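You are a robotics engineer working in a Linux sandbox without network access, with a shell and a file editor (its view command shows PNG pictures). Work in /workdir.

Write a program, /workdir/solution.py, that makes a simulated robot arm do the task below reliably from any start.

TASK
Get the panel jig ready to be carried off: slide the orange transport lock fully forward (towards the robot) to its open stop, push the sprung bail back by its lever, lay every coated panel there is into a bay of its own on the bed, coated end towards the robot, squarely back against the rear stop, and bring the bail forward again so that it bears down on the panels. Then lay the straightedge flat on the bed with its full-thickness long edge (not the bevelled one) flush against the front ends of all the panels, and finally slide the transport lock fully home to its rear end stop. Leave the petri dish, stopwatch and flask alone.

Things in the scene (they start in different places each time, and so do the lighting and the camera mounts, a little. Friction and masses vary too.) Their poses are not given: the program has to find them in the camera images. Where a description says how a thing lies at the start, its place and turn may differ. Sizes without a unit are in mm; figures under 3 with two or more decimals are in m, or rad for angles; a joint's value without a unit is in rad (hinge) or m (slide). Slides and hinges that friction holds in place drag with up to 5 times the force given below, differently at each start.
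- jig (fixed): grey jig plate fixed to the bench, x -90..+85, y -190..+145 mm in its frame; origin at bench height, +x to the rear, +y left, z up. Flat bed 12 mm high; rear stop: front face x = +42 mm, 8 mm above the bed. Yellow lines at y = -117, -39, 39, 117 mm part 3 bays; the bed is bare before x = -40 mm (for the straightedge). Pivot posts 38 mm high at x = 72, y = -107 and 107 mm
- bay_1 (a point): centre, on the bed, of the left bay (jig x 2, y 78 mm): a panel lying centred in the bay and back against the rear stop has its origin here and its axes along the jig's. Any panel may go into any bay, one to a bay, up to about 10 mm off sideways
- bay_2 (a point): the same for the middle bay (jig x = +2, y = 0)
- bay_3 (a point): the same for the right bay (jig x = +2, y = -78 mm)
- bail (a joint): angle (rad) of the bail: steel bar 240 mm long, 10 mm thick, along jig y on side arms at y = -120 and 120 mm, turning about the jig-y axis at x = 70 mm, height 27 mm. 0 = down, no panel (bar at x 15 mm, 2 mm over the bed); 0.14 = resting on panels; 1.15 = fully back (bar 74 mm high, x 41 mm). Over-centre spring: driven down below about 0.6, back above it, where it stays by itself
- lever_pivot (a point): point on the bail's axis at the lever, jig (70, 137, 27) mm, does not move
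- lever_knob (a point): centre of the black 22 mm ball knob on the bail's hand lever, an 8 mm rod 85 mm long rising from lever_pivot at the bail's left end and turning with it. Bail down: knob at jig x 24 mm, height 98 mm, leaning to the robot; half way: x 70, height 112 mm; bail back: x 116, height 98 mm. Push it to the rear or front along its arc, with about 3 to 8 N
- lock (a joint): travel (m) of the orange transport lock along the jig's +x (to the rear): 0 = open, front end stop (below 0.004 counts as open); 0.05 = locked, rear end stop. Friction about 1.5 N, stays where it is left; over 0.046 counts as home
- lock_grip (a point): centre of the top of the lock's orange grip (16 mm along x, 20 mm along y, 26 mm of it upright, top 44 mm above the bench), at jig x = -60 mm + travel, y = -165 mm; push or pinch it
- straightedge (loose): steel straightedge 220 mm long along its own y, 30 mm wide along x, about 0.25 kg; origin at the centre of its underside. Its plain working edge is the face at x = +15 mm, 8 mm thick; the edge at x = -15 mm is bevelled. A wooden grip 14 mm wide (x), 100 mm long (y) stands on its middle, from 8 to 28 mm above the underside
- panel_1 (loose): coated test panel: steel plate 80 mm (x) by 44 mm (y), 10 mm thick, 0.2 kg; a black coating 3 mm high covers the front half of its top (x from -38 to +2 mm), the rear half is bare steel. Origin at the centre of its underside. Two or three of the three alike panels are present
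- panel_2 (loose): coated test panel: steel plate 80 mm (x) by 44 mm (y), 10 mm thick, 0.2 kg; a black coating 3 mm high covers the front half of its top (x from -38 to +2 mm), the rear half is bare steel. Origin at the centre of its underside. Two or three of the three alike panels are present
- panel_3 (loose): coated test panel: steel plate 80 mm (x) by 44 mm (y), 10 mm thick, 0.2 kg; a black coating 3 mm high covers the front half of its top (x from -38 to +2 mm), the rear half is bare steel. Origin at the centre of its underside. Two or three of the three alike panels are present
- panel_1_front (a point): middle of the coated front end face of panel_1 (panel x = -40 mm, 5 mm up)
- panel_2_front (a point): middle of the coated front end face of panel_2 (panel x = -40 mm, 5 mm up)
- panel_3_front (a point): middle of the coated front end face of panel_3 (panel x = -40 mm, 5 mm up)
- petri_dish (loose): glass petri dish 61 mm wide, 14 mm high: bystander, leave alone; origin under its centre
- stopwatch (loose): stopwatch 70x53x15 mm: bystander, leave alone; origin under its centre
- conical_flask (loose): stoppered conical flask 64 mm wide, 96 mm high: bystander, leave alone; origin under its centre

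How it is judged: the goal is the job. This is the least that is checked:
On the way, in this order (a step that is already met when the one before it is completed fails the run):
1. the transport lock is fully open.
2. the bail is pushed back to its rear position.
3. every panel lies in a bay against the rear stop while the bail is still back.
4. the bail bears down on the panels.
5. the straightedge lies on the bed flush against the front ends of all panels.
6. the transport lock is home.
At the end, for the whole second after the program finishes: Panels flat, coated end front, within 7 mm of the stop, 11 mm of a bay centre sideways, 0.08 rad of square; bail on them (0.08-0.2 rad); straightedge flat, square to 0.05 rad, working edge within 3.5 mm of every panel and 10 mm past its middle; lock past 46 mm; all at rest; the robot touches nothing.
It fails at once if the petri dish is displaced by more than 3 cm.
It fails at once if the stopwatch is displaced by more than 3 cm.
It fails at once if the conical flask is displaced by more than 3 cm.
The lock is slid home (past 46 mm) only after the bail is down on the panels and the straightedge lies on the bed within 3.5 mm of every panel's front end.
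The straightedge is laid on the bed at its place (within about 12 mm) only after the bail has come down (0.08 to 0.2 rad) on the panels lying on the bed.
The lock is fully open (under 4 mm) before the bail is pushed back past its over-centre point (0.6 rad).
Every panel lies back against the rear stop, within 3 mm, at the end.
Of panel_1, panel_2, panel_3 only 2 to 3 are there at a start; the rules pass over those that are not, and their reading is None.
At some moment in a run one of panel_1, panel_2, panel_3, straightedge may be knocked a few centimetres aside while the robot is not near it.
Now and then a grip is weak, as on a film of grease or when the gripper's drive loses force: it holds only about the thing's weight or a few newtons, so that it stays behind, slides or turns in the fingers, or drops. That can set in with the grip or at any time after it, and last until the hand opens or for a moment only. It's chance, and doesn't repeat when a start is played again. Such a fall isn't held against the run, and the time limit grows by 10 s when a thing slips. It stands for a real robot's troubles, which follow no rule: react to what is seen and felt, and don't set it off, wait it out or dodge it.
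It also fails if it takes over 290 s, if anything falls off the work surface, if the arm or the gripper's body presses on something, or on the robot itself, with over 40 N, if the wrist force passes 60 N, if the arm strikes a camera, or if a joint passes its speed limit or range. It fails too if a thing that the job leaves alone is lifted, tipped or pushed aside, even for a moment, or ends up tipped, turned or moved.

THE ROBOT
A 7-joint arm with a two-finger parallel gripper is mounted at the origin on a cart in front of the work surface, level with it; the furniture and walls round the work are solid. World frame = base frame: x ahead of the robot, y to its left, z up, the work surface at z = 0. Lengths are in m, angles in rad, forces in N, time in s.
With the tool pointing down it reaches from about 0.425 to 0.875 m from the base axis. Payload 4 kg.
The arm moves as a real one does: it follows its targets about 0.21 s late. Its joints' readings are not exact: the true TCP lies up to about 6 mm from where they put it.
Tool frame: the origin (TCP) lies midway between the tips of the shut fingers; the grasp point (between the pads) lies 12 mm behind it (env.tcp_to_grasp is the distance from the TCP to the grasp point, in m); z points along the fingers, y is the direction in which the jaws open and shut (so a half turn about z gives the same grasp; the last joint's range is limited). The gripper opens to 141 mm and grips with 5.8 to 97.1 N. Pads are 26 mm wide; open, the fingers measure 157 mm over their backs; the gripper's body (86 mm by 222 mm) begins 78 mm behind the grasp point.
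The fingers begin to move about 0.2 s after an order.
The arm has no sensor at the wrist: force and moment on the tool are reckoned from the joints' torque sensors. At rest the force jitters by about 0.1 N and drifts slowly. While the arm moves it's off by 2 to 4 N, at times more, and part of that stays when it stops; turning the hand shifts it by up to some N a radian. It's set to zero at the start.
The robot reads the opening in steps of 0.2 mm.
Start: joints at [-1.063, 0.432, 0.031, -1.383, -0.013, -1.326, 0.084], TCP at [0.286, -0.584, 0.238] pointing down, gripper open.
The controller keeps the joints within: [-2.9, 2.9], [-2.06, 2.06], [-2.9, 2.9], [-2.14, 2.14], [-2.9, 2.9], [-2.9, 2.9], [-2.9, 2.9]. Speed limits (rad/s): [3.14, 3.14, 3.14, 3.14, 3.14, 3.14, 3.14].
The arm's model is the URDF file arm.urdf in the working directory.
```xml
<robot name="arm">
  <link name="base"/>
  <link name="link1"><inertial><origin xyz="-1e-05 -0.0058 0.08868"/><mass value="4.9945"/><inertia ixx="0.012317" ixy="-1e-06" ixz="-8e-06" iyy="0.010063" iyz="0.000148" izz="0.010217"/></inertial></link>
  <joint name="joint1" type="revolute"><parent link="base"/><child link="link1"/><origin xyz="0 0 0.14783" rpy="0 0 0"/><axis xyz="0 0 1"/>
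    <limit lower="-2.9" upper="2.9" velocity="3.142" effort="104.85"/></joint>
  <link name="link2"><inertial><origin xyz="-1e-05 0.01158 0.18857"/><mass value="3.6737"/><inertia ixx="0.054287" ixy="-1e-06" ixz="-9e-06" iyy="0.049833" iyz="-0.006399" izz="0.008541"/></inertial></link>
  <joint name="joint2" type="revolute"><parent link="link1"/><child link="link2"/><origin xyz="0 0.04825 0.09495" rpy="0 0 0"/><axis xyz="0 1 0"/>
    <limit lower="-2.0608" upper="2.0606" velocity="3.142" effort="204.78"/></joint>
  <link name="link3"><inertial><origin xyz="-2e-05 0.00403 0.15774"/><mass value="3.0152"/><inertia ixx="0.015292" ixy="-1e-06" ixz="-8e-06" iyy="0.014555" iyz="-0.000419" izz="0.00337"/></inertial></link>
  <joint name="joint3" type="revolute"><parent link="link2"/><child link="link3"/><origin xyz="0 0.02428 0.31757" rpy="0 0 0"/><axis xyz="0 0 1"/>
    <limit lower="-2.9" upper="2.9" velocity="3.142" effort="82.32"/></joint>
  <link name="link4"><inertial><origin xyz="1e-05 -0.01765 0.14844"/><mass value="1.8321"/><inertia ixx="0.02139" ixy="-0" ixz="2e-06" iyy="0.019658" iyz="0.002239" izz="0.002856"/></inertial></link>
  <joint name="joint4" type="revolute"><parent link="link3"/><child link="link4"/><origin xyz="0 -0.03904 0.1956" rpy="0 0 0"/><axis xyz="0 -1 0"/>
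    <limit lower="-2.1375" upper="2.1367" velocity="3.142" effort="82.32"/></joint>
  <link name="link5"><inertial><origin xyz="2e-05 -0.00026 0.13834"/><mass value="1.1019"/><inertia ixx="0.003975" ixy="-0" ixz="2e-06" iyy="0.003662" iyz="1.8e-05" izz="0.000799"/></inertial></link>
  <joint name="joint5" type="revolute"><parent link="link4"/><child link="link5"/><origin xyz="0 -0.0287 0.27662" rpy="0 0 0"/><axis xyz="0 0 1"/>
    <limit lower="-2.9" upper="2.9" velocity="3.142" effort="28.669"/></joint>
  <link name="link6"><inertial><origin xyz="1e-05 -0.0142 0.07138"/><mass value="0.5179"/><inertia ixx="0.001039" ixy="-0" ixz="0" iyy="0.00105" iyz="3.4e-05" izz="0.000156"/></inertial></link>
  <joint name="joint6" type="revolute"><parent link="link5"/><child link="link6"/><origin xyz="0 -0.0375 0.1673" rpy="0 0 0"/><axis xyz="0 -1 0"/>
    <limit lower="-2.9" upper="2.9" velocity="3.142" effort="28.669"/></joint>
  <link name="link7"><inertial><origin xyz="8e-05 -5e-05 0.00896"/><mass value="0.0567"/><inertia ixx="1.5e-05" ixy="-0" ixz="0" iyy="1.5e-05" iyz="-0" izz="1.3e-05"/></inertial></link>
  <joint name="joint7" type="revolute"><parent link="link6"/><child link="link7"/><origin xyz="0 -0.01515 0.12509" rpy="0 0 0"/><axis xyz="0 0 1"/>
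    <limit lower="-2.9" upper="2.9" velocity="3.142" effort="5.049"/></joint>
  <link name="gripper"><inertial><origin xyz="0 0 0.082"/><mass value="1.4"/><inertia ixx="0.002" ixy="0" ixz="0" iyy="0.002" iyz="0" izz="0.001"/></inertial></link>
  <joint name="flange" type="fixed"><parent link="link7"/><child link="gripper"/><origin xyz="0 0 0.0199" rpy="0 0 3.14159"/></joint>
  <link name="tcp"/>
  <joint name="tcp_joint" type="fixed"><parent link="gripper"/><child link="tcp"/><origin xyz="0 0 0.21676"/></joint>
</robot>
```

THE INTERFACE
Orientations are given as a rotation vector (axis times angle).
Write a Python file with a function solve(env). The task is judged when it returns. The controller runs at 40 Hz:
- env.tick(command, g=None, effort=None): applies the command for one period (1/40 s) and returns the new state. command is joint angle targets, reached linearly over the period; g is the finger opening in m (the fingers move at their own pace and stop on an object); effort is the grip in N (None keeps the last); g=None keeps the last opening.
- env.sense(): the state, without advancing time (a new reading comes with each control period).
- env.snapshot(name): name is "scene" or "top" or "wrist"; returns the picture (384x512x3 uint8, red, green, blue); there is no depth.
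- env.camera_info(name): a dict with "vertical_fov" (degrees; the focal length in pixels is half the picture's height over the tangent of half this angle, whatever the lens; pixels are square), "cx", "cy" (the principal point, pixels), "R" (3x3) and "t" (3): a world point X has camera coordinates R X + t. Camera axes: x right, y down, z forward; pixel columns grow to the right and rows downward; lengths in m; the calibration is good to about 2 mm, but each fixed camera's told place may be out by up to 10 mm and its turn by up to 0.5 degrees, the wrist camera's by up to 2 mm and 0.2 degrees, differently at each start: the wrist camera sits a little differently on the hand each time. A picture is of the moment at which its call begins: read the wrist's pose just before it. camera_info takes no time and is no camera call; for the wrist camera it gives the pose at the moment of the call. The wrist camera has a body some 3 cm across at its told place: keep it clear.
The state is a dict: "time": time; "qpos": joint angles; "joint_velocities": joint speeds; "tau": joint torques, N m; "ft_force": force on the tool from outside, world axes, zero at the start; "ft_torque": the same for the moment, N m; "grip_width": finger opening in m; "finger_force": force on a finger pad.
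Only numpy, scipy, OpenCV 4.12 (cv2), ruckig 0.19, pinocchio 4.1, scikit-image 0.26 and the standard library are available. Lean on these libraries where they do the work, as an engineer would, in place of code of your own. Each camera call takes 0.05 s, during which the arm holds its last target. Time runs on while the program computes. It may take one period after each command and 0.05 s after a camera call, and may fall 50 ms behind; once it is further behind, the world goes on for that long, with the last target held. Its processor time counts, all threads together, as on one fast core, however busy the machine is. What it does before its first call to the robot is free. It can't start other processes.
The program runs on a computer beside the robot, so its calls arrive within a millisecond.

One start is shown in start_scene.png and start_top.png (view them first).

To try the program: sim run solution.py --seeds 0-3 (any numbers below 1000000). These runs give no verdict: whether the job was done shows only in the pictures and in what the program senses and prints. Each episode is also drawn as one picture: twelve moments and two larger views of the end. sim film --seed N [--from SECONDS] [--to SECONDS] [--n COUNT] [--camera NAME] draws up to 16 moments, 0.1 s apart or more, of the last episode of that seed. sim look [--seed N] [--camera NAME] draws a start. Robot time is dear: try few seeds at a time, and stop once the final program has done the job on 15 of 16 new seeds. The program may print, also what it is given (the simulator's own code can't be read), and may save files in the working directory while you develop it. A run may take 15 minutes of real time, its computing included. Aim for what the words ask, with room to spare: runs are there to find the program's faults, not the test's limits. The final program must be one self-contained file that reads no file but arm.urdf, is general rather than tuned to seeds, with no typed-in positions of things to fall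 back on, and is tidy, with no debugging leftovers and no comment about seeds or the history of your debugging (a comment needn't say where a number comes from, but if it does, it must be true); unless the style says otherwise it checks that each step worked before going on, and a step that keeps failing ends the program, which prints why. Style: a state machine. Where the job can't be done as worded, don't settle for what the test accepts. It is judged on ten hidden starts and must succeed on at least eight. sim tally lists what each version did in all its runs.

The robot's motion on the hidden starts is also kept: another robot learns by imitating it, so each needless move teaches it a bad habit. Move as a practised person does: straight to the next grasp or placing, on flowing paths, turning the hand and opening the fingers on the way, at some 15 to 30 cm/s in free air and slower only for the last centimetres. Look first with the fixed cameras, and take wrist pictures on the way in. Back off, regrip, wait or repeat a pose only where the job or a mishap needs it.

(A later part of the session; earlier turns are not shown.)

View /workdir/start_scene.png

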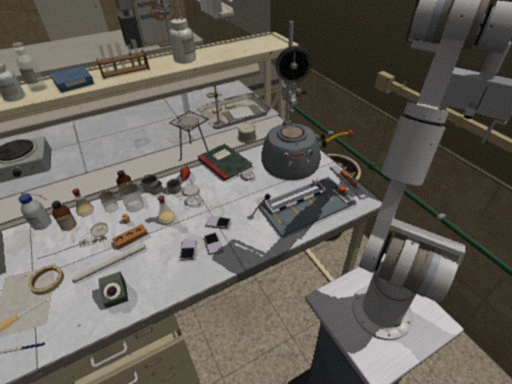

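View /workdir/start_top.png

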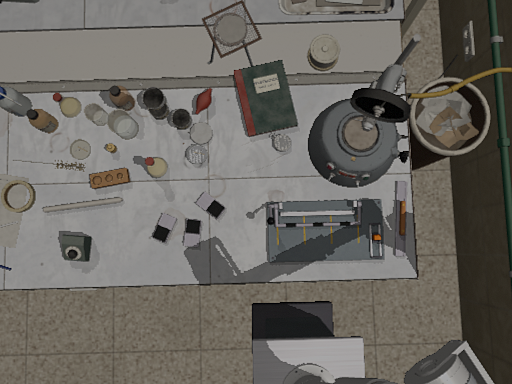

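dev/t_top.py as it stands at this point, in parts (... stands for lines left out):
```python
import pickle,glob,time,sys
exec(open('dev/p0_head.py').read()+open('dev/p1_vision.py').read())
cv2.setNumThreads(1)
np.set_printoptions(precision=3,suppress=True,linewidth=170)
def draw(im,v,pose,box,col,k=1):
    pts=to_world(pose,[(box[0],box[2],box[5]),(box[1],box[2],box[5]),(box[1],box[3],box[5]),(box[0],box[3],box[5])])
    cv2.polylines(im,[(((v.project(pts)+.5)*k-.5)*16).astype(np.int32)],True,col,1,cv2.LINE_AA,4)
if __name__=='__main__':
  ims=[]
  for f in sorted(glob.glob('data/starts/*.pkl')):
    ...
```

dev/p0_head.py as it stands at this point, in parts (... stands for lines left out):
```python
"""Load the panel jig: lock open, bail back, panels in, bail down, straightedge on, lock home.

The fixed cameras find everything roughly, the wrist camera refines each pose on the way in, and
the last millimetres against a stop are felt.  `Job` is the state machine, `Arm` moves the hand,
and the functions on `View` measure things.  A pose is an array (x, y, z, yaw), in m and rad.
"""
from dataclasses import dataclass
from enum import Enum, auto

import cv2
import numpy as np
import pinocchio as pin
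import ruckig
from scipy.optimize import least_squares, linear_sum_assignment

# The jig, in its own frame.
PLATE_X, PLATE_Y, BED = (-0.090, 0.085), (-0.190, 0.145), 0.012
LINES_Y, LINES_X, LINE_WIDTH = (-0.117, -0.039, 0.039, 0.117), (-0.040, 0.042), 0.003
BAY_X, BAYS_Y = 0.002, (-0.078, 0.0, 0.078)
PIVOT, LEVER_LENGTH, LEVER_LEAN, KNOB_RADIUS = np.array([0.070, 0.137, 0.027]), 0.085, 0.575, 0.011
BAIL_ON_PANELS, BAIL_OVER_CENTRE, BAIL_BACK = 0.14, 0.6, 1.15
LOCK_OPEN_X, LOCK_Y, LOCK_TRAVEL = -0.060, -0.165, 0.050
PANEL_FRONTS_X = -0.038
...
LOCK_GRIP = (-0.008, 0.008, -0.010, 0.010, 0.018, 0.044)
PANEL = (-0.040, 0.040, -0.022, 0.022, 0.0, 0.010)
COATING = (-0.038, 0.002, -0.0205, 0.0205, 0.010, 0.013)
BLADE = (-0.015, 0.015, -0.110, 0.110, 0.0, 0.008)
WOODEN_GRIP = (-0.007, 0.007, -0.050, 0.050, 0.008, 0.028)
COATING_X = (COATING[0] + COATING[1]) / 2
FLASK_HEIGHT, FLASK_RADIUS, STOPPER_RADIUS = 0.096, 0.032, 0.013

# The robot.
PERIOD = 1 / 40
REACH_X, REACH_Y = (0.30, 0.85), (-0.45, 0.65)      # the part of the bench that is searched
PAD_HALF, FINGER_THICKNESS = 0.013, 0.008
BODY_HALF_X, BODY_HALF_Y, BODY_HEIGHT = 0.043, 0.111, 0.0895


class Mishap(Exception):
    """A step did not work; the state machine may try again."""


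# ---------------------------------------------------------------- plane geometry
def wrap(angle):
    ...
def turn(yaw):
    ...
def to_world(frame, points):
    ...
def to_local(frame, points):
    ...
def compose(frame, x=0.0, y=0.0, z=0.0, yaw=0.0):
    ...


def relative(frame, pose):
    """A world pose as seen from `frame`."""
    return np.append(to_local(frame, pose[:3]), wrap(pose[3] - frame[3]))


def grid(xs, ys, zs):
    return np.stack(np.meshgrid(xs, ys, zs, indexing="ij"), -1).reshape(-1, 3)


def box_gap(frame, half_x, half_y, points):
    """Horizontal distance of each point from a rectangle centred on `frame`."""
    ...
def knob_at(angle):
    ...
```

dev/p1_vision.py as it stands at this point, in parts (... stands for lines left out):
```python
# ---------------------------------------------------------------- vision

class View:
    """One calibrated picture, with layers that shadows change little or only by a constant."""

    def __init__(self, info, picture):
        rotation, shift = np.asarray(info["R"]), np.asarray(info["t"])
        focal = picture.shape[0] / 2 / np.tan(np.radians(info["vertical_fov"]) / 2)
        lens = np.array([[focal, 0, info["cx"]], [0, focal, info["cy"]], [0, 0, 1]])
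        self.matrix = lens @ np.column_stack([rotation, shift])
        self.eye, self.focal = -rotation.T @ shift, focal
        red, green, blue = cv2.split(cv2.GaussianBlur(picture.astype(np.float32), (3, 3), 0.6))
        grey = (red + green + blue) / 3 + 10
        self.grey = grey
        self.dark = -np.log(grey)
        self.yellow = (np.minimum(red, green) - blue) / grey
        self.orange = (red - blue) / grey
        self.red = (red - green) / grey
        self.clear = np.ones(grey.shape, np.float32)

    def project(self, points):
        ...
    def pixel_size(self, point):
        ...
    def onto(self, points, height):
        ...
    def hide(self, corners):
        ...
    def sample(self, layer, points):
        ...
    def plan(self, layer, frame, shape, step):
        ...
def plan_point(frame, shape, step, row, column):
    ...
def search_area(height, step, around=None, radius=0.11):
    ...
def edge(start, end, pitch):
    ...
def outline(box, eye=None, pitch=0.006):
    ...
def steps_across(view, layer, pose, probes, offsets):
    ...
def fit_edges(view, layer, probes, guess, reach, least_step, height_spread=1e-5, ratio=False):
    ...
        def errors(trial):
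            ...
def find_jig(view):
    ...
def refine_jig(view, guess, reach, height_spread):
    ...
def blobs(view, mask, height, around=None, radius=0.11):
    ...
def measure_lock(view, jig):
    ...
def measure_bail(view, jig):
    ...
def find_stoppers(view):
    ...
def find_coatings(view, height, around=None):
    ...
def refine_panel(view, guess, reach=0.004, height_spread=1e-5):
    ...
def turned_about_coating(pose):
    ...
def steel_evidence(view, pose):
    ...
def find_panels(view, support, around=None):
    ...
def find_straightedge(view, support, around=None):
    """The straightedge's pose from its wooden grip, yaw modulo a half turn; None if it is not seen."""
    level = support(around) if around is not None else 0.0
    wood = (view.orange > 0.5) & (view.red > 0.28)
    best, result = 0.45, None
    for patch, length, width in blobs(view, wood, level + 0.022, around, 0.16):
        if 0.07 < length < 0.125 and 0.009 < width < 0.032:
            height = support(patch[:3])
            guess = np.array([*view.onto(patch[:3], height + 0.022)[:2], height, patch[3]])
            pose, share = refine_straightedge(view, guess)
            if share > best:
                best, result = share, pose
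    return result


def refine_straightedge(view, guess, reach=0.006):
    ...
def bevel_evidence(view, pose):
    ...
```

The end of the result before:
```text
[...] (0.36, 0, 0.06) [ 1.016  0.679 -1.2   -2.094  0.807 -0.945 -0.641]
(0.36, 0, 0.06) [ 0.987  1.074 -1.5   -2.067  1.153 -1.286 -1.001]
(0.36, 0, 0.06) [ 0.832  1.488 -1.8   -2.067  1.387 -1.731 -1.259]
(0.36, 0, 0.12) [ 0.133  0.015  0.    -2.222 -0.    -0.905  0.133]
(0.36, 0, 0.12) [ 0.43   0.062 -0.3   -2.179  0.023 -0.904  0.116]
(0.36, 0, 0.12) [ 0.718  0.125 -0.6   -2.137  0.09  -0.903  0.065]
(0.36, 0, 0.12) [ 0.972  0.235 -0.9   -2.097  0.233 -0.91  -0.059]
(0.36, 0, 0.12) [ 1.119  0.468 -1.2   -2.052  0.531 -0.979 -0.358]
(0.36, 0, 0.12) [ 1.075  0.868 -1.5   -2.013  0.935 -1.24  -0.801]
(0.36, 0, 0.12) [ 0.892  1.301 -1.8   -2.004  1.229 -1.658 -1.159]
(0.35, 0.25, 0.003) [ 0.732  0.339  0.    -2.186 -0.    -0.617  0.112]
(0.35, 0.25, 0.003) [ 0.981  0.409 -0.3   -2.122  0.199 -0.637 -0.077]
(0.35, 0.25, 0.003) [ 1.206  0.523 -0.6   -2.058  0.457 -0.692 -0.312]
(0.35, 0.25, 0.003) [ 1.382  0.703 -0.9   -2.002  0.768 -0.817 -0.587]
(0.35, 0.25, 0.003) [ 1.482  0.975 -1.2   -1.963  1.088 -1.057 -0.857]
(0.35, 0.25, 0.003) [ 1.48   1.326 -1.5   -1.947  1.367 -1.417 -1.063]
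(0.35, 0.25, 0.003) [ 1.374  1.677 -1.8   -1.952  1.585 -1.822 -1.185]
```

```bash
cd /workdir; python - <<'E'
import re
p='dev/p0_head.py'; s=open(p).read()
s=s.replace("from scipy.optimize import least_squares, linear_sum_assignment","from scipy.optimize import least_squares, linear_sum_assignment, lsq_linear")
s=s.replace("from dataclasses import dataclass\n","from collections import Counter, deque\nfrom dataclasses import dataclass\n")
s=s.replace("REACH_X, REACH_Y = (0.30, 0.85), (-0.45, 0.65)      # the part of the bench that is searched\n","REACH_X, REACH_Y = (0.26, 0.78), (-0.45, 0.65)      # the part of the bench that is searched\n")
s=s.replace("BODY_HALF_X, BODY_HALF_Y, BODY_HEIGHT = 0.043, 0.111, 0.0895\n","""BODY_HALF_X, BODY_HALF_Y = 0.043, 0.111
SPEED, CREEP = 0.30, 0.02                           # m/s, in free air and when feeling for contact
COLLISION_FORCE = 25.0
FIRM_GRIP, LIGHT_GRIP = 30.0, 10.0                  # N; a light grip lets the load settle against a stop

# Heights of the fingertips.
CRUISE = 0.145                                      # over the bench: clears the lever and the flask
CARRY_LOW = 0.042                                   # over the bench: a held panel clears those laid
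ON_PANEL, ON_STRAIGHTEDGE, ON_LOCK = 0.003, 0.015, 0.031
BELOW_KNOB = 0.008

MAX_TRIES = 6
""")
s=s.replace('''def grid(xs''','''def at_height(pose, z):
    return np.array([pose[0], pose[1], z, pose[3]])


def grid(xs''')
open(p,'w').write(s)
p='dev/p1_vision.py'; s=open(p).read()
s=s.replace("wood = (view.orange > 0.5) & (view.red > 0.28)","wood = (view.red > 0.22) & (view.yellow > 0.2) & (view.orange > 0.5)")
s=s.replace('''    def __init__(self, info, picture):
        rotation, shift = np.asarray(info["R"]), np.asarray(info["t"])
''','''    def __init__(self, info, picture, correction=(0, 0, 0)):
        rotation = np.asarray(info["R"])
        shift = np.asarray(info["t"]) - rotation @ correction
''')
open(p,'w').write(s)
E
cat > dev/p2_arm.py <<'E'
# ---------------------------------------------------------------- motion

class Kinematics:
    """Joint angles for a hand that points down.  A posture is a pose plus the elbow (joint 3)."""

    OTHERS = [0, 1, 3, 4, 5, 6]

    def __init__(self):
        self.model = pin.buildModelFromUrdf("arm.urdf")
        self.data = self.model.createData()
        self.tcp = self.model.getFrameId("tcp")
        self.limit = self.model.upperPositionLimit - 0.012

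    def forward(self, q):
        pin.framesForwardKinematics(self.model, self.data, np.asarray(q))
        return self.data.oMf[self.tcp]

    def pose(self, q):
        hand = self.forward(q)
        return np.append(hand.translation, np.arctan2(hand.rotation[1, 0], hand.rotation[0, 0]))

    def inverse(self, posture, seed, bounded=True):
        """Newton steps from `seed`; at a joint limit the hand's tilt gives way before its place."""
        q = seed.copy()
        q[2] = posture[4]
        rotation = turn(posture[3]) @ np.diag([1, -1, -1])
        weight = np.array([1, 1, 1, 0.1, 0.1, 0.1])
        for _ in range(3 if bounded else 30):
            hand = self.forward(q)
            error = np.append(posture[:3] - hand.translation, pin.log3(rotation @ hand.rotation.T))
            if np.abs(error).max() < 1e-5:
                break
            jacobian = pin.computeFrameJacobian(self.model, self.data, q, self.tcp,
                                                pin.LOCAL_WORLD_ALIGNED)[:, self.OTHERS]
            step = np.linalg.solve(jacobian, error)
            room = (-self.limit - q)[self.OTHERS], (self.limit - q)[self.OTHERS]
            if bounded and (np.any(step < room[0]) or np.any(step > room[1])):
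                step = lsq_linear(jacobian * weight[:, None], error * weight, room, method="bvls").x
            q[self.OTHERS] += step * min(1.0, 0.5 / max(np.abs(step).max(), 1e-9))
        return q

    def excess(self, posture):
        """How far the worst joint would come inside its safety margin (negative: it would not)."""
        bearing = np.arctan2(posture[1], posture[0])
        q = np.array([bearing - 0.8 * posture[4], 0.5, 0, -1.8, 0, -0.9, 0])
        q = self.inverse(np.array([*posture[:3], bearing, posture[4]]), q, bounded=False)
        q[6] -= posture[3] - bearing
        return np.max(np.abs(q) - self.limit + (0.1, 0.1, 0.1, 0.015, 0.1, 0.1, 0.04))


class Stroke:
    """A jerk-limited displacement of the posture, optionally arched upwards."""

    def __init__(self, change, speed, arch):
        self.change, self.arch, self.time = change, arch, 0.0
        extent = np.maximum([np.linalg.norm(change[:3]), abs(change[3]), abs(change[4])], 1e-5)
        task = ruckig.InputParameter(1)
        task.target_position = [1.0]
        task.max_velocity = [np.min((speed, 2.0, 1.0) / extent)]
        task.max_acceleration = [np.min((0.9, 6.0, 3.0) / extent)]
        task.max_jerk = [np.min((7.0, 45.0, 20.0) / extent)]
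        self.profile = ruckig.Trajectory(1)
        ruckig.Ruckig(1).calculate(task, self.profile)

    @property
    def finished(self):
        return self.time >= self.profile.duration

    def remaining(self):
        done = self.profile.at_time(min(self.time, self.profile.duration))[0][0]
        return self.change * (1 - done) - np.array([0, 0, 4 * self.arch * done * (1 - done), 0, 0])


class Arm:
    """Moves the hand by strokes.  Strokes that overlap add up, which rounds the path's corners."""

    def __init__(self, env):
        self.env, self.kinematics = env, Kinematics()
        self.state = env.sense()
        self.q = np.array(self.state["qpos"])
        self.posture = np.append(self.kinematics.pose(self.q), self.q[2])
        self.strokes = []
        self.opening, self.effort = self.state["grip_width"], FIRM_GRIP
        self.held_width = None
        self.forces = deque([np.array(self.state["ft_force"])], maxlen=20)

    @property
    def goal(self):
        """Where the hand will be when all strokes have ended."""
        return self.posture[:4].copy()

    @property
    def pose(self):
        """Where the hand is."""
        return self.kinematics.pose(self.state["qpos"])

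    def remaining(self):
        return sum((stroke.remaining() for stroke in self.strokes), np.zeros(5))

    def force(self, periods=2):
        return np.mean(list(self.forces)[-periods:], axis=0)

    def tick(self):
        for stroke in self.strokes:
            stroke.time += PERIOD
        self.strokes = [stroke for stroke in self.strokes if not stroke.finished]
        self.q = self.kinematics.inverse(self.posture - self.remaining(), self.q)
        self.state = self.env.tick(self.q, g=self.opening, effort=self.effort)
        self.forces.append(np.array(self.state["ft_force"]))
        if self.held_width and self.state["grip_width"] < self.held_width - 0.006:
            self.held_width = None
            self.brake()
            raise Mishap("the load slipped out of the fingers")
        jolt = self.force() - self.forces[0]
        if np.linalg.norm(jolt) > COLLISION_FORCE:
            self.halt(-jolt / np.linalg.norm(jolt))
            self.forces = deque([self.forces[-1]], maxlen=20)
            raise Mishap("the hand ran into something")

    def move(self, pose, speed=SPEED, elbow=None, arch=0.0):
        """Start a stroke from the present goal; `run` carries it out."""
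        posture = np.append(pose, self.posture[4] if elbow is None else elbow)
        self.strokes.append(Stroke(posture - self.posture, speed, arch))
        self.posture = posture

    def run(self, lead=0.0):
        """Carry on until the strokes have at most `lead` (m; a radian counts 0.1 m) left to go."""
        while self.strokes and np.linalg.norm(self.remaining() * (1, 1, 1, 0.1, 0.1)) > lead:
            self.tick()

    def run_until(self, condition, patience=0.6):
        """Carry on until the condition holds, but at most `patience` s beyond the last stroke."""
        while not condition() and patience > 0:
            self.tick()
            patience -= 0 if self.strokes else PERIOD
        return condition()

    def offset(self):
        """The hand's distance from its goal, across (a radian counts 0.05 m) and up or down."""
        error = relative(self.goal, self.pose)
        return np.linalg.norm(error * (1, 1, 0, 0.05)), abs(error[2])

    def brake(self):
        """Replace the strokes by a short run-out."""
        command = self.posture - self.remaining()
        for stroke in self.strokes:
            stroke.time += 3 * PERIOD
        run_out = self.posture - self.remaining()
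        self.posture, self.strokes = command, []
        self.move(run_out[:4], elbow=run_out[4])

    def halt(self, direction, relief=0.0):
        """Stop at once, and take back what the targets are ahead of the hand along `direction`."""
        self.posture, self.strokes = self.posture - self.remaining(), []
        self.posture[:3] -= direction * ((self.posture[:3] - self.pose[:3]) @ direction + relief)

    def feel(self, direction, distance, force, relief=0.0):
        """Creep on from the present goal until something pushes back; False if nothing does."""
        direction, before = np.asarray(direction), self.force(6)
        self.move(self.goal + np.append(direction * distance, 0), CREEP)
        touched = self.run_until(lambda: (before - self.force()) @ direction > force, 0.3)
        if touched:
            self.halt(direction, relief)
        return touched

    def fingers(self, opening, effort=FIRM_GRIP):
        self.opening, self.effort, self.held_width = opening, effort, None

    def await_grip(self, width):
        """Wait for the closing fingers to bear on something, which must have the given width."""
        self.run_until(lambda: self.state["finger_force"] > self.effort / 2
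                       or self.state["grip_width"] < width - 0.006, 1.2)
        widths = deque([np.inf], maxlen=3)
        while not np.ptp(widths) < 0.0005 and self.state["grip_width"] > width - 0.006:
            self.tick()
            widths.append(self.state["grip_width"])
        if abs(self.state["grip_width"] - width) > 0.005:
            raise Mishap("the fingers did not close on the thing")
        self.held_width = width

    def await_opening(self):
        self.run_until(lambda: abs(self.state["grip_width"] - self.opening) < 0.006, 1.0)

    def plan(self, poses, symmetry=2 * np.pi):
        """The turn, by a multiple of `symmetry`, and the elbow that reach all poses with least motion."""
        options = [(abs(poses[0][3] + spin - self.posture[3]) + abs(poses[0][3] + spin) / 2
                    + 3 * abs(elbow - self.posture[4]), spin, elbow)
                   for spin in symmetry * np.arange(-4, 5) if abs(poses[0][3] + spin) < 4.3
                   for elbow in np.append(np.arange(-1.35, 0.91, 0.15), self.posture[4])]
        tried = []
        for _, spin, elbow in sorted(options):
            excess = max(self.kinematics.excess(np.append(pose + (0, 0, 0, spin), elbow)) for pose in poses)
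            if excess <= 0:
                return spin, elbow
            tried.append((excess, spin, elbow))
        return min(tried)[1:]

    def look(self):
        """A wrist picture, with the gripper's own silhouette hidden."""
        state = self.env.sense()
        view = View(self.env.camera_info("wrist"), self.env.snapshot("wrist"))
        hand, half = self.kinematics.forward(state["qpos"]), state["grip_width"] / 2
        parts = [grid([0.0, 0.027], [-0.1, 0.1], [-0.098])]
        parts[0] = np.vstack([parts[0], grid([-0.02], [-0.1, 0.1], [-0.098])])
        for side in (-1, 1):
            parts.append(np.vstack([grid([-0.013, 0.013], side * (half + np.array([-0.002, 0.009])), [0.0]),
                                    grid([-0.015, 0.016], side * (half + np.array([-0.002, 0.015])), [-0.095])]))
        for corners in parts:
            view.hide(corners @ hand.rotation.T + hand.translation)
        return view


E
cat > dev/p3_job.py <<'E'
# ---------------------------------------------------------------- the job

class State(Enum):
    SURVEY = auto()
    OPEN_LOCK = auto()
    RAISE_BAIL = auto()
    FETCH_PANEL = auto()
    LAY_PANEL = auto()
    LOWER_BAIL = auto()
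    FETCH_STRAIGHTEDGE = auto()
    LAY_STRAIGHTEDGE = auto()
    PARK_STRAIGHTEDGE = auto()
    CLOSE_LOCK = auto()
    RECOVER = auto()
    INSPECT = auto()
    DONE = auto()


@dataclass(eq=False)
class Panel:
    pose: np.ndarray
    bay: float = None           # y of the bay in which it was seen seated

    @property
    def coating(self):
        return compose(self.pose, COATING_X)[:2]


@dataclass
class Grasp:
    """How the hand holds a panel: shifted along it, or turned to hold it by its ends."""
    shift: float
    lengthwise: bool
    opening: float

    @property
    def width(self):
        return 2 * PANEL[1 if self.lengthwise else 3]

    def hand(self, pose):
        return compose(pose, self.shift, z=ON_PANEL, yaw=np.pi / 2 if self.lengthwise else 0.0)


DOWN = np.array([0.0, 0.0, -1.0])
GRASPS = ([Grasp(shift, False, opening) for opening in (0.066, 0.054)
           for shift in (0.0, -0.008, 0.008, -0.016, -0.024)] + [Grasp(0.0, True, 0.098)])


class Job:
    """The state machine.  Each state acts, checks the outcome and names the next state."""

    def __init__(self, env):
        self.env, self.arm = env, Arm(env)
        self.jig = self.rough_jig = None
        self.top_correction = np.zeros(3)
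        self.lock, self.bail = LOCK_TRAVEL, 0.0
        self.panels, self.stoppers = [], []
        self.straightedge = self.parking = None
        self.straightedge_laid = False
        self.load = self.grasp = None       # the panel being handled, and how it is held
        self.spin = 0.0                     # the hand's yaw, less that of the grasp on its load

    def run(self):
        state, tries = State.SURVEY, Counter()
        while state is not State.DONE:
            tries[state] += 1
            allowed = MAX_TRIES * (2 if state in (State.FETCH_PANEL, State.LAY_PANEL, State.RECOVER) else 1)
            if tries[state] > allowed:
                print(f"Giving up: {state.name} keeps failing.")
                return
            try:
                state = getattr(self, state.name.lower())()
            except Mishap as mishap:
                print(f"{self.arm.state['time']:.1f} s, {state.name}: {mishap}.")
                state = State.SURVEY if state is State.SURVEY else State.RECOVER

    def next_state(self):
        """The first thing that is still to be done, going by what was last seen and felt."""
        seated = all(panel.bay is not None for panel in self.panels)
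        clamped = seated and abs(self.bail - BAIL_ON_PANELS) < 0.08
        if clamped and self.straightedge_laid:
            return State.INSPECT if self.lock > LOCK_TRAVEL - 0.003 else State.CLOSE_LOCK
        if self.lock > 0.003:
            return State.OPEN_LOCK
        if clamped or self.on_plate(self.straightedge):
            return State.FETCH_STRAIGHTEDGE
        if self.bail < BAIL_BACK - 0.2:
            return State.RAISE_BAIL
        return State.LOWER_BAIL if seated else State.FETCH_PANEL

    # ------------------------------------------------------------ keeping track of things

    def on_plate(self, point):
        x, y, _ = to_local(self.jig, point[:3])
        return PLATE_X[0] < x < PLATE_X[1] and PLATE_Y[0] < y < PLATE_Y[1]

    def support(self, point):
        return self.jig[2] + (BED if self.on_plate(point) else 0.0)

    def fixed_view(self, name):
        correction = self.top_correction if name == "top" else np.zeros(3)
        return View(self.env.camera_info(name), self.env.snapshot(name), correction)

    def look_at_jig(self):
        """A wrist picture; the jig's pose is refitted to it, as the arm's error varies with posture."""
        view = self.arm.look()
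        if self.jig is self.rough_jig:
            pose, share = refine_jig(view, self.jig, 0.022, 0.01)
            if share < 0.3:
                raise Mishap("the wrist camera does not see the jig's lines")
            self.top_correction = pose[:3] - self.rough_jig[:3]
        else:
            pose, share = refine_jig(view, self.jig, 0.005, 0.0005)
        if share > 0.2:
            self.jig = pose
        return view

    def track_panels(self, view, around=None, slack=0.0):
        """Update the panels from a picture, ignoring moves below `slack`; returns those seen."""
        found = [item for item in find_panels(view, self.support, around) if item[0] > 0.35]
        centres = [compose(poses[0], COATING_X)[:2] for _, poses, _ in found]
        distances = np.array([[np.linalg.norm(panel.coating - centre) for centre in centres]
                              for panel in self.panels]).reshape(len(self.panels), -1)
        seen = []
        for i, j in zip(*linear_sum_assignment(np.minimum(distances, 0.3))):
            panel, (score, poses, evidence) = self.panels[i], found[j]
            if distances[i, j] > 0.02 and (score < 0.5 or distances[i, j] > 0.25):
                continue
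            trust = 0.6 if distances[i, j] < 0.012 else 0.15
            pose = poses[np.argmax(evidence + trust * np.cos([p[3] - panel.pose[3] for p in poses]))]
            change = relative(panel.pose, pose)
            if np.linalg.norm(change * (1, 1, 0, 0.06)) > slack:
                panel.pose, panel.bay = pose, self.bay_of(pose)
            seen.append(panel)
        return seen

    def bay_of(self, pose):
        """The bay in which a panel with this pose is seated, if it is."""
        x, y, _, yaw = relative(self.jig, pose)
        bay = min(BAYS_Y, key=lambda centre: abs(centre - y))
        return bay if abs(x - BAY_X) < 0.002 and abs(y - bay) < 0.008 and abs(yaw) < 0.045 else None

    def watch(self):
        """Notice, from above, anything that has been knocked out of place."""
        view = self.fixed_view("top")
        if not all(self.still_there(view, panel) for panel in self.panels):
            self.track_panels(view, slack=0.008)
        return view

    def still_there(self, view, panel):
        pose, share = refine_panel(view, panel.pose, 0.006)
        return share > 0.6 and np.linalg.norm(relative(panel.pose, pose) * (1, 1, 0, 0.06)) < 0.008

    def track_straightedge(self, view, anywhere=False, slack=0.0):
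        """Update the straightedge from a picture, keeping its heading; False if it is not seen."""
        pose = find_straightedge(view, self.support, None if anywhere else self.straightedge[:3])
        if pose is None:
            return False
        pose[3] = self.straightedge[3] + wrap(2 * (pose[3] - self.straightedge[3])) / 2
        if np.linalg.norm(relative(self.straightedge, pose) * (1, 1, 0, 0.1)) > slack:
            self.straightedge, self.straightedge_laid = pose, self.is_flush(pose)
        return True

    def is_flush(self, pose):
        """Whether a straightedge with this pose would lie along the front of every panel."""
        x, y, _, yaw = relative(self.jig, pose)
        gaps = [PANEL_FRONTS_X - x - BLADE[1] + yaw * (panel.bay - y)
                for panel in self.panels if panel.bay is not None]
        return bool(gaps) and np.max(np.abs(gaps)) < 0.0025 and abs(y) < 0.014 and abs(yaw) < 0.03

    # ------------------------------------------------------------ getting about

    def rise(self, height=CRUISE, lead=0.04):
        if self.arm.goal[2] < self.jig[2] + height - 0.005:
            self.arm.move(at_height(self.arm.goal, self.jig[2] + height))
        self.arm.run(lead)

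    def fly_to(self, hover, work, symmetry=2 * np.pi, opening=None):
        """Cross at the present height and sink towards `hover`, ready to reach the `work` poses.

        Returns, with the hand still moving, as soon as it is over the spot.
        """
        spin, elbow = self.arm.plan([hover, *work], symmetry)
        hover = hover + (0, 0, 0, spin)
        if opening is not None:
            self.arm.fingers(opening)
        self.arm.move(at_height(hover, max(hover[2], min(self.arm.goal[2], CRUISE))), elbow=elbow)
        self.arm.run(0.035)
        self.arm.move(hover, SPEED * 0.6)
        self.arm.run_until(lambda: self.arm.offset()[0] < 0.025)
        return spin

    def nearest_turn(self, pose, symmetry=2 * np.pi):
        """The same pose with the yaw, among its equivalents, that the hand is closest to."""
        return pose + (0, 0, 0, symmetry * round((self.arm.goal[3] - pose[3]) / symmetry))

    def sink_to(self, pose):
        """Line up over `pose` and go down to it; True if the fingers land on something first."""
        before = self.arm.force(6)
        self.arm.move(at_height(pose, self.arm.goal[2]))
        self.arm.run(0.012 + abs(self.arm.remaining()[2]))
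        self.arm.move(at_height(pose, pose[2] + 0.006), SPEED * 0.7)
        self.arm.run(0.006)
        self.arm.move(pose, 2 * CREEP)

        def landed():
            return self.arm.force()[2] - before[2] > 7.0

        self.arm.run_until(lambda: landed() or self.arm.offset()[1] < 0.008)
        return landed

    def take_hold(self, pose, width):
        """Go down to `pose` and start to close the fingers."""
        landed = self.sink_to(pose)
        self.arm.fingers(0.0)
        self.arm.run_until(lambda: landed() or self.arm.offset()[1] < 0.0007, 0.25)
        if landed():
            self.arm.halt(DOWN, 0.001)

    def set_down(self, pose):
        """Lower the load until it rests, about at `pose`."""
        self.arm.move(at_height(pose, self.arm.goal[2]))
        self.arm.run(0.008 + abs(self.arm.remaining()[2]))
        self.arm.move(at_height(pose, pose[2] + 0.004), SPEED / 2)
        self.arm.run(0.003)
        self.arm.effort = LIGHT_GRIP
        if not self.arm.feel(DOWN, 0.012, 4.0):
            raise Mishap("the load did not come to rest")

    # ------------------------------------------------------------ states

    def survey(self):
        top, scene = self.fixed_view("top"), self.fixed_view("scene")
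        jig = find_jig(top)
        if jig is None:
            raise Mishap("the jig is not seen")
        self.jig = self.rough_jig = refine_jig(top, jig, 0.004, 1e-5)[0]
        self.stoppers = find_stoppers(top)
        self.panels = []
        for score, poses, evidence in find_panels(top, self.support):
            centre = compose(poses[0], COATING_X)
            for second_score, others, support in find_panels(scene, self.support, centre[:3]):
                if np.linalg.norm((compose(others[0], COATING_X) - centre)[:2]) < 0.03:
                    score += second_score / 2
                    evidence = evidence + np.roll(support, round(wrap(others[0][3] - poses[0][3]) / (np.pi / 2)))
            if score > 0.6:
                self.panels.append(Panel(poses[evidence.argmax()]))
        if len(self.panels) not in (2, 3):
            raise Mishap(f"{len(self.panels)} panels are seen")
        self.straightedge = find_straightedge(top, self.support)
        if self.straightedge is None:
            self.straightedge = find_straightedge(scene, self.support)
        if self.straightedge is None:
            raise Mishap("the straightedge is not seen")
        self.parking = self.straightedge.copy()
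        return State.OPEN_LOCK

    def open_lock(self):
        self.push_lock(0.0)
        self.rise(0.06, 0.012)
        return self.next_state()

    def close_lock(self):
        if self.push_lock(LOCK_TRAVEL):
            self.rise(0.12, 0.0)
        return self.next_state()

    def push_lock(self, target):
        """Push the lock to an end stop with the shut fingers; False if it is not yet time to."""
        sense = 1.0 if target > 0 else -1.0

        def pusher(travel, gap=0.0, z=ON_LOCK):
            return compose(self.jig, LOCK_OPEN_X + travel - sense * (LOCK_GRIP[1] + PAD_HALF + gap), LOCK_Y, z)

        if self.jig is self.rough_jig:
            hover = compose(self.jig, -0.02, LOCK_Y + 0.03, 0.13)
        else:
            hover = pusher(self.lock, 0.006, 0.075)
        self.fly_to(hover, [pusher(self.lock, 0.006), pusher(target)], opening=0.0)
        view = self.look_at_jig()
        travel = measure_lock(view, self.jig)
        self.lock = self.lock if travel is None else travel
        self.sink_to(pusher(self.lock, 0.006))
        self.arm.run(0.002)
        self.arm.move(pusher(target - sense * 0.005), 0.08)
        self.arm.run(0.002)
        push = sense * turn(self.jig[3])[:, 0]
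        stopped = self.arm.feel(push, 0.012, 9.0)
        short = (pusher(target) - self.arm.pose)[:3] @ push
        self.arm.move(self.arm.goal - np.append(push * 0.005, 0))
        self.arm.run(0.002)
        if not stopped or abs(short) > 0.005:
            self.lock = LOCK_TRAVEL / 2
            raise Mishap("the lock's end stop was not felt where it should be")
        self.lock = target
        return True

    def raise_bail(self):
        self.swing_bail(BAIL_BACK)
        return self.next_state()

    def lower_bail(self):
        self.swing_bail(BAIL_ON_PANELS)
        return self.next_state()

    def swing_bail(self, target):
        """Cage the knob between the fingers and lead it along its arc, so that the spring cannot snap."""
        def cage(angle, above=0.0):
            return compose(self.jig, *(knob_at(angle) + (0, 0, above - BELOW_KNOB)), np.pi / 2)

        self.fly_to(cage(self.bail, 0.052), [cage(self.bail), cage(target)], np.pi, opening=0.044)
        angle = measure_bail(self.look_at_jig(), self.jig)
        self.bail = self.bail if angle is None else np.clip(angle, 0.0, BAIL_BACK)
        end = target - np.sign(target - self.bail) * 0.04
        self.sink_to(self.nearest_turn(cage(self.bail), np.pi))
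        self.arm.fingers(2 * KNOB_RADIUS + 0.003)
        self.arm.run(0.001)
        arch = LEVER_LENGTH * (1 - np.cos((end - self.bail) / 2))
        self.arm.move(self.nearest_turn(cage(end), np.pi), 0.12, arch=arch)
        self.arm.run()
        self.bail = target
        self.arm.fingers(0.044)
        self.arm.tick()
        top = self.watch()
        self.track_straightedge(top, slack=0.008)
        self.rise(lead=0.015)
        angle = measure_bail(self.arm.look(), self.jig)
        if angle is None:
            raise Mishap("the lever's knob is not seen")
        self.bail = angle
        if abs(angle - target) > 0.08:
            raise Mishap(f"the bail stands at {angle:.2f} rad")

    def grasp_clearance(self, panel, grasp):
        """The room that a grasp leaves round the gripper's body and round its fingers."""
        hand = grasp.hand(panel.pose)
        knob = to_world(self.jig, knob_at(self.bail))
        body = box_gap(hand, BODY_HALF_X, BODY_HALF_Y, np.array([knob, *self.stoppers])) - STOPPER_RADIUS
        low = [to_world(other.pose, outline(PANEL)[:, :3]) for other in self.panels if other is not panel]
        low.append(to_world(self.jig, [knob_at(self.bail) * k + PIVOT * (1 - k) for k in np.linspace(0, 1, 9)]))
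        low.append(to_world(self.jig, outline((0.036, 0.080, -0.125, 0.125, 0, 0))[:, :3]))
        if not self.on_plate(panel.pose):
            low.append(to_world(self.jig, outline((*PLATE_X, *PLATE_Y, 0, 0))[:, :3]))
        reach = (grasp.opening + FINGER_THICKNESS) / 2
        fingers = [box_gap(compose(hand, y=side * reach), PAD_HALF, FINGER_THICKNESS / 2, np.vstack(low)).min()
                   for side in (-1, 1)]
        return min(body.min(), *fingers)

    def choose_grasp(self, panel):
        """The plainest grasp that has room, or else the one with the most."""
        return max(GRASPS, key=lambda grasp: min(self.grasp_clearance(panel, grasp), 0.004))

    def fetch_panel(self):
        loose = [panel for panel in self.panels if panel.bay is None]
        panel = min(loose, key=lambda p: (not self.on_plate(p.pose), np.linalg.norm(p.pose[:2] - self.arm.goal[:2])))
        self.load = panel
        for _ in range(3):
            grasp = self.choose_grasp(panel)
            hand, symmetry = grasp.hand(panel.pose), np.pi if grasp.lengthwise else 2 * np.pi
            spin = self.fly_to(at_height(hand, hand[2] + 0.085), [hand], symmetry, grasp.opening)
            if panel not in self.track_panels(self.arm.look(), panel.pose[:3]):
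                raise Mishap("the panel is not where it was")
            if panel.bay is not None:
                self.rise()
                return self.next_state()
            grasp = self.choose_grasp(panel)
            seen = self.nearest_turn(grasp.hand(panel.pose), symmetry)
            if np.linalg.norm((seen - self.arm.goal) * (1, 1, 0, 0.2)) < 0.035:
                break
        else:
            raise Mishap("the panel does not stay put")
        self.arm.fingers(grasp.opening)
        self.take_hold(seen, grasp.width)
        self.arm.await_grip(grasp.width)
        self.grasp, self.spin = grasp, wrap(seen[3] - grasp.hand(panel.pose)[3])
        return State.LAY_PANEL

    def free_bay(self, panel):
        """The bay for a panel: the one it lies in, or else the farthest, outer ones first for a pair."""
        others = [relative(self.jig, p.pose)[1] for p in self.panels if p is not panel and self.on_plate(p.pose)]
        room = {bay: min([abs(bay - y) for y in others] + [0.064]) for bay in BAYS_Y}
        y = relative(self.jig, panel.pose)[1]
        if self.on_plate(panel.pose):
            return max(BAYS_Y, key=lambda bay: (room[bay], -abs(bay - y)))
        return max(BAYS_Y, key=lambda bay: (room[bay], len(self.panels) == 3 or bay != 0, abs(bay - y)))

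    def low_route(self, start, end):
        """Waypoints that take a panel round the lever and the flask at a low height; None if there are none."""
        posts = [(to_world(self.jig, (x, 0.130, 0)), 0.062) for x in (0.058, 0.090, 0.120)]
        posts += [(to_world(self.jig, (0.070, y, 0)), 0.060) for y in (-0.1, -0.05, 0.0, 0.05, 0.1)]
        posts += [(stopper, FLASK_RADIUS + 0.045) for stopper in self.stoppers]
        corners = [to_world(self.jig, (x, y, 0))[:2] for x, y in ((-0.02, 0.16), (-0.02, 0.20), (0.0, 0.25))]
        for route in [[]] + [[corner] for corner in corners]:
            legs = [start[:2], *route, end[:2]]
            path = np.vstack([np.linspace(a, b, 30) for a, b in zip(legs, legs[1:])])
            if all(np.linalg.norm(path - post[:2], axis=1).min()
                   >= min(radius, np.linalg.norm(start[:2] - post[:2]) - 0.002) for post, radius in posts):
                return route
        return None

    def lay_panel(self):
        panel, grasp, arm = self.load, self.grasp, self.arm
        bay = self.free_bay(panel)
        short = 0.034 if grasp.lengthwise else 0.005

        def hand(back):
            pose = grasp.hand(compose(self.jig, BAY_X - back, bay, BED))
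            return np.append(pose[:3], wrap(pose[3] + self.spin))

        start, end = arm.goal, hand(short + 0.008)
        route = self.low_route(start, end)
        height = CRUISE - 0.015 if route is None else CARRY_LOW
        end[2] = self.jig[2] + height
        elbow = arm.plan([end, hand(short)])[1]
        self.rise(height, 0.015)
        for corner in route or []:
            share = np.linalg.norm(corner - start[:2])
            share /= share + np.linalg.norm(end[:2] - corner)
            arm.move(np.array([*corner, end[2], start[3] + share * (end[3] - start[3])]),
                     elbow=arm.posture[4] + share * (elbow - arm.posture[4]))
            arm.run(0.045)
        arm.move(end, elbow=elbow)
        arm.run(0.012)
        if route is None:
            arm.move(at_height(end, self.jig[2] + CARRY_LOW))
            arm.run(0.02)
        self.look_at_jig()
        self.set_down(hand(short))
        if not grasp.lengthwise:
            arm.feel(turn(self.jig[3])[:, 0], short + 0.007, 6.0)
        panel.pose = compose(self.jig, BAY_X - (short if grasp.lengthwise else 0), bay, BED)
        arm.fingers(grasp.width + 0.016)
        arm.tick()
        self.load = None
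        self.watch()
        arm.await_opening()
        self.rise()
        view = self.look_at_jig()
        for other in self.panels:
            if self.on_plate(other.pose):
                pose, share = refine_panel(view, other.pose)
                if share > 0.4 and (other is panel or self.bay_of(pose) is not None):
                    other.pose, other.bay = pose, self.bay_of(pose)
        if panel.bay is None and not grasp.lengthwise:
            raise Mishap("the panel is not seated")
        return self.next_state()

    def fetch_straightedge(self):
        def hand():
            return compose(self.straightedge, z=ON_STRAIGHTEDGE, yaw=np.pi / 2)

        self.load = State.FETCH_STRAIGHTEDGE
        self.fly_to(at_height(hand(), 0.11), [hand()], np.pi, opening=0.038)
        view = self.arm.look()
        if not self.track_straightedge(view):
            raise Mishap("the straightedge is not where it was")
        if bevel_evidence(view, self.straightedge) < 0:
            self.straightedge[3] += np.pi
        pose = self.nearest_turn(hand(), np.pi)
        self.take_hold(pose, 2 * WOODEN_GRIP[1])
        self.watch()
        self.arm.await_grip(2 * WOODEN_GRIP[1])
        self.spin = pose[3] - hand()[3]
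        clamped = all(panel.bay is not None for panel in self.panels) and self.bail < BAIL_OVER_CENTRE
        return State.LAY_STRAIGHTEDGE if clamped else State.PARK_STRAIGHTEDGE

    def carry_straightedge(self, place):
        """Take the straightedge over the lock to above `place`, turning it only in front of the bail."""
        arm = self.arm
        end = compose(place, z=ON_STRAIGHTEDGE, yaw=np.pi / 2 + self.spin)
        end[3] = wrap(end[3])
        elbow = arm.plan([end])[1]
        on_bed = self.on_plate(arm.goal) and self.on_plate(end)
        height = self.jig[2] + ON_STRAIGHTEDGE + (0.035 if on_bed else LOCK_GRIP[5] + 0.012)
        self.rise(height - self.jig[2], 0.012)
        arm.move(at_height(end, height), elbow=elbow)
        arm.run(0.012)
        return end

    def lay_straightedge(self):
        def place(back):
            return compose(self.jig, PANEL_FRONTS_X - BLADE[1] - back, 0, BED)

        self.carry_straightedge(place(0.010))
        self.look_at_jig()
        self.set_down(self.nearest_turn(compose(place(0.005), z=ON_STRAIGHTEDGE, yaw=np.pi / 2), np.pi))
        self.arm.feel(turn(self.jig[3])[:, 0], 0.012, 8.0)
        self.straightedge, self.load = place(0.0), None
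        self.arm.fingers(0.030)
        self.arm.await_opening()
        self.rise(0.11, 0.015)
        view = self.look_at_jig()
        self.straightedge, share = refine_straightedge(view, self.straightedge)
        self.straightedge_laid = share > 0.3 and self.is_flush(self.straightedge)
        if not self.straightedge_laid:
            raise Mishap("the straightedge is not flush")
        return self.next_state()

    def park_straightedge(self):
        """Put the straightedge back where it was found, as the panels need attention first."""
        if self.on_plate(self.arm.goal):
            self.set_down(self.carry_straightedge(self.parking))
            self.straightedge = self.parking.copy()
        self.straightedge_laid, self.load = False, None
        self.arm.fingers(0.038)
        self.arm.await_opening()
        self.rise()
        return self.next_state()

    def recover(self):
        raise SystemExit("recover")

    def inspect(self):
        self.arm.run_until(lambda: self.arm.offset()[1] < 0.002)
        return State.DONE


def solve(env):
    cv2.setNumThreads(1)
    Job(env).run()
E
cat > dev/rec.py <<'E'


# ---- development recorder
import pickle as _pk, time as _tm, traceback as _tb
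class _Rec:
    def __init__(s,env): s.env=env; s.ticks=[]; s.shots=[]; s.job=None; s.tag=''; s.tcp_to_grasp=env.tcp_to_grasp; s.ev=[]
    def sense(s): return s.env.sense()
    def camera_info(s,n): return s.env.camera_info(n)
    def snapshot(s,n):
        st=s.env.sense(); c=s.env.camera_info(n); im=s.env.snapshot(n); j=s.job
        s.shots.append(dict(n=n,c=c,im=im,s=st,tag=s.tag,jig=j.jig,panels=[p.pose.copy() for p in j.panels],se=None if j.straightedge is None else j.straightedge.copy(),corr=j.top_correction)); return im
    def tick(s,q,g=None,effort=None):
        g,effort=_inject(s,g,effort)
        st=s.env.tick(q,g=g,effort=effort); s.ticks.append((q.copy(),g,effort,st,s.tag)); return st
def _inject(s,g,effort): return g,effort
def solve(env):
    cv2.setNumThreads(1); np.set_printoptions(precision=4,suppress=True,linewidth=160)
    r=_Rec(env); job=r.job=Job(r)
    for st in State:
        n=st.name.lower()
        if hasattr(job,n):
            def w(f=getattr(job,n),n=n):
                r.tag=n; r.t0=job.arm.state['time']; r.ev.append('%s@%.1f'%(n,job.arm.state['time'])); return f()
            setattr(job,n,w)
    feel=job.arm.feel
    def f2(d,*a,**k):
        res=feel(d,*a,**k); r.ev.append('[%s%s]'%('' if res else 'NOTOUCH',' '.join('%.1f'%(x*1e3) for x in relative(job.jig,job.arm.pose)[:3]))); return res
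    job.arm.feel=f2
    try: job.run()
    except BaseException: print(_tb.format_exc()[-900:])
    print(' '.join(r.ev)); print('end %.1f'%job.arm.state['time'],'jig',job.jig,'bail %.2f'%job.bail,'elbow %.2f'%job.arm.posture[4])
    print('panels',[(relative(job.jig,p.pose)*1e3).round(1).tolist() for p in job.panels],'edge',(relative(job.jig,job.straightedge)*1e3).round(1))
    r.tag='end'; r.snapshot('top'); r.snapshot('wrist'); r.snapshot('scene')
    key='%.6f'%env.camera_info('top')['t'][0]; print('KEY',key)
    _pk.dump((r.ticks,r.shots),open('data/runs/%s.pkl'%key,'wb'))
E
mkdir -p data/runs; cat > dev/go.sh <<'E'
#!/bin/bash
cd /workdir
[ -f dev/p0_head.py ] && cat dev/p0_head.py dev/p1_vision.py dev/p2_arm.py dev/p3_job.py > solution.py
cat solution.py dev/rec.py $2 > dev/try.py
sim run dev/try.py --seeds $1 > data/last.txt; grep -v -e KEY -e 'printed:' data/last.txt
python - <<'P'
import re,os
for b in re.split(r'(?m)^(?=seed \d+:)',open('data/last.txt').read()):
    m,k=re.match(r'seed (\d+):',b),re.search(r'KEY (\S+)',b)
    if m and k: os.rename(f'data/runs/{k[1]}.pkl',f'data/runs/r{m[1]}.pkl')
P
E
chmod +x dev/go.sh; cat dev/p0_head.py dev/p1_vision.py dev/p2_arm.py dev/p3_job.py > solution.py
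cat > dev/t_survey.py <<'E'
import sys,glob,pickle,time; sys.path.insert(0,'/workdir')
from solution import *
cv2.setNumThreads(1); np.set_printoptions(precision=3,suppress=True,linewidth=170)
class Env:
    def __init__(s,d): s.d=d
    def sense(s): return dict(qpos=np.array([-1.063, 0.432, 0.031, -1.383, -0.013, -1.326, 0.084]),grip_width=.14,ft_force=np.zeros(3),time=0)
    def camera_info(s,n): return s.d[n][0]
    def snapshot(s,n): return s.d[n][1]
for f in sorted(glob.glob('data/starts/*.pkl')):
    j=Job(Env(pickle.load(open(f,'rb')))); t=time.process_time(); j.survey(); t=time.process_time()-t; j.bail=BAIL_BACK
    o=[]
    for p in j.panels:
        g=j.choose_grasp(p); r=j.low_route(p.pose,compose(j.jig,-.011,0)); t1=time.process_time(); sp,el=j.arm.plan([g.hand(p.pose),at_height(g.hand(p.pose),.088)]); t1=time.process_time()-t1
        o.append('(%d,%d) %s%d %s el%.1f %dms'%(*(relative(j.jig,p.pose)[:2]*1e3),'LEN' if g.lengthwise else 's',g.shift*1e3,'HIGH' if r is None else len(r),el,t1*1e3))
    print(f[-7:-4],'%.2f'%t,j.jig,j.straightedge[:2],o)
E
python dev/t_survey.py
```

```text
000 0.58 [ 0.488  0.028  0.    -0.097] [ 0.51  -0.272] ['(-28,235) s0 0 el0.0 0ms', '(94,323) s0 1 el0.0 0ms', '(-21,335) s0 0 el0.0 0ms']
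001 0.51 [ 0.453 -0.019  0.     0.112] [ 0.431 -0.268] ['(90,234) LEN0 1 el0.0 0ms', '(92,359) s0 1 el0.0 0ms']
002 0.51 [0.506 0.048 0.    0.027] [ 0.462 -0.266] ['(-7,283) s0 0 el0.0 6ms', '(33,378) s0 1 el0.0 0ms', '(-78,429) s0 0 el0.0 0ms']
003 1.07 [ 0.435 -0.025  0.     0.089] [ 0.461 -0.281] ['(-18,331) s0 0 el0.0 0ms', '(42,550) s0 1 el0.0 0ms']
004 0.57 [ 0.463  0.004  0.    -0.095] [ 0.479 -0.263] ['(29,413) LEN0 1 el0.0 0ms', '(-10,270) s0 0 el0.0 0ms', '(-38,464) s0 0 el0.0 0ms']
005 1.16 [0.499 0.057 0.    0.041] [ 0.474 -0.256] ['(-96,315) s0 0 el0.0 0ms', '(38,228) s0 1 el0.0 0ms', '(77,377) LEN0 1 el0.0 6ms']
006 0.49 [0.472 0.052 0.    0.068] [ 0.452 -0.192] ['(53,399) s0 1 el0.0 0ms', '(-18,280) s0 0 el0.0 1ms', '(108,289) s0 1 el0.0 0ms']
007 0.50 [0.476 0.086 0.    0.008] [ 0.464 -0.281] ['(-40,324) s0 0 el0.0 0ms', '(-21,422) s0 0 el0.0 0ms']
008 0.50 [0.465 0.002 0.    0.056] [ 0.451 -0.249] ['(-10,237) s0 0 el0.0 0ms', '(33,363) s0 1 el0.0 0ms', '(90,442) s0 1 el0.0 0ms']
009 0.43 [ 0.492 -0.034  0.    -0.001] [ 0.446 -0.286] ['(-32,519) s0 0 el0.0 0ms', '(28,374) s0 1 el0.0 0ms']
010 0.42 [ 0.5    0.132  0.    -0.045] [ 0.459 -0.209] ['(62,216) LEN0 1 el0.0 0ms', '(24,301) s0 1 el0.0 0ms']
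011 0.42 [ 0.447 -0.034 -0.    -0.03 ] [ 0.5   -0.285] ['(-59,260) s0 0 el-0.2 1ms', '(49,409) s0 1 el0.0 0ms']
012 0.48 [0.492 0.058 0.    0.04 ] [ 0.47  -0.263] ['(60,239) s0 1 el0.0 5ms', '(-48,303) s0 0 el0.0 0ms', '(-52,399) s0 0 el0.0 0ms']
013 0.42 [ 0.486 -0.01   0.    -0.109] [ 0.457 -0.286] ['(-95,488) s0 0 el0.0 0ms', '(-114,312) s0 0 el0.0 3ms']
014 0.44 [ 0.469  0.062  0.    -0.003] [ 0.446 -0.188] ['(176,159) s8 HIGH el0.0 0ms', '(30,244) s0 1 el0.0 6ms']
015 0.48 [ 0.481  0.037  0.    -0.107] [ 0.459 -0.274] ['(-75,302) s0 0 el0.0 0ms', '(38,328) s-8 1 el0.0 0ms', '(-61,424) s0 0 el0.0 4ms']
016 0.53 [0.495 0.019 0.    0.009] [ 0.461 -0.284] ['(8,252) s0 1 el0.0 0ms', '(-100,334) s0 0 el0.0 5ms', '(-62,418) s0 0 el0.0 7ms']
017 0.48 [ 0.479  0.002  0.    -0.033] [ 0.464 -0.257] ['(-117,234) s0 0 el-0.3 2ms', '(45,309) s0 1 el0.0 0ms']
018 0.51 [ 0.477 -0.     0.    -0.071] [ 0.488 -0.271] ['(-112,426) s0 0 el0.0 0ms', '(-58,309) s0 0 el0.0 0ms', '(115,261) s0 1 el0.0 0ms']
019 0.47 [0.485 0.094 0.    0.023] [ 0.454 -0.193] ['(7,324) s0 1 el0.0 0ms', '(94,354) LEN0 1 el0.0 4ms']
020 0.47 [ 0.46  -0.033  0.    -0.066] [ 0.753 -0.414] ['(-21,404) s0 0 el0.0 0ms', '(35,271) s0 1 el0.0 0ms']
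021 0.46 [ 0.495 -0.013  0.    -0.076] [ 0.464 -0.252] ['(-130,350) s0 0 el0.0 1ms', '(4,412) s0 0 el0.0 0ms']
022 0.52 [ 0.439 -0.045  0.    -0.044] [ 0.432 -0.289] ['(-6,250) s0 0 el0.0 0ms', '(81,306) s0 1 el0.0 0ms', '(85,474) LEN0 1 el0.0 3ms']
023 0.44 [ 0.484  0.027  0.    -0.1  ] [ 0.442 -0.216] ['(-66,233) s0 0 el0.0 0ms', '(0,319) s0 0 el0.0 2ms']
024 0.54 [0.462 0.056 0.    0.103] [ 0.45  -0.186] ['(43,350) s0 1 el0.0 3ms', '(93,231) LEN0 1 el0.0 0ms', '(-69,233) s0 0 el-0.0 1ms']
025 0.41 [ 0.475  0.09   0.    -0.031] [ 0.45  -0.252] ['(101,310) LEN0 1 el-1.1 7ms', '(-23,302) s0 0 el0.0 0ms']
026 0.56 [0.448 0.047 0.    0.076] [ 0.435 -0.257] ['(2,315) s0 0 el0.0 0ms', '(145,210) s0 1 el-0.2 2ms', '(21,420) s0 1 el0.0 1ms']
027 0.54 [ 0.503  0.122  0.    -0.101] [ 0.454 -0.22 ] ['(-18,252) s0 0 el0.0 0ms', '(155,103) s-16 HIGH el0.0 0ms', '(-46,364) s0 0 el0.0 3ms']
028 0.46 [0.493 0.003 0.    0.045] [ 0.444 -0.269] ['(-13,413) s0 0 el-0.2 1ms', '(-101,278) s0 0 el0.0 0ms', '(97,354) LEN0 1 el0.0 6ms']
029 0.47 [ 0.466  0.041  0.    -0.049] [ 0.44  -0.241] ['(-104,220) s0 0 el-0.2 1ms', '(-24,328) s0 0 el0.0 6ms']
030 0.58 [0.492 0.057 0.    0.115] [ 0.471 -0.288] ['(-101,223) s0 0 el-0.2 1ms', '(-22,370) s0 0 el0.0 0ms', '(98,303) s0 1 el-0.0 1ms']
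031 0.48 [ 0.514  0.11   0.    -0.046] [ 0.446 -0.216] ['(-99,252) s0 0 el0.0 0ms', '(-61,386) s0 0 el0.0 0ms', '(32,266) LEN0 1 el0.0 0ms']
032 0.50 [ 0.471  0.073  0.    -0.046] [ 0.482 -0.229] ['(9,294) s0 1 el0.0 0ms', '(-89,221) s0 0 el0.0 0ms', '(-11,456) s0 0 el0.0 0ms']
033 0.48 [ 0.451 -0.02   0.    -0.061] [ 0.435 -0.279] ['(-99,355) s0 0 el0.0 0ms', '(21,311) s0 1 el0.0 0ms', '(35,428) s0 1 el0.0 0ms']
034 0.46 [0.457 0.008 0.    0.006] [ 0.455 -0.28 ] ['(-23,274) s0 0 el0.0 0ms', '(123,394) s0 1 el0.0 0ms']
035 0.52 [ 0.424 -0.009  0.     0.102] [ 0.439 -0.264] ['(64,234) s0 1 el0.0 0ms', '(182,224) s0 1 el0.0 0ms', '(159,368) s0 1 el0.0 0ms']
```

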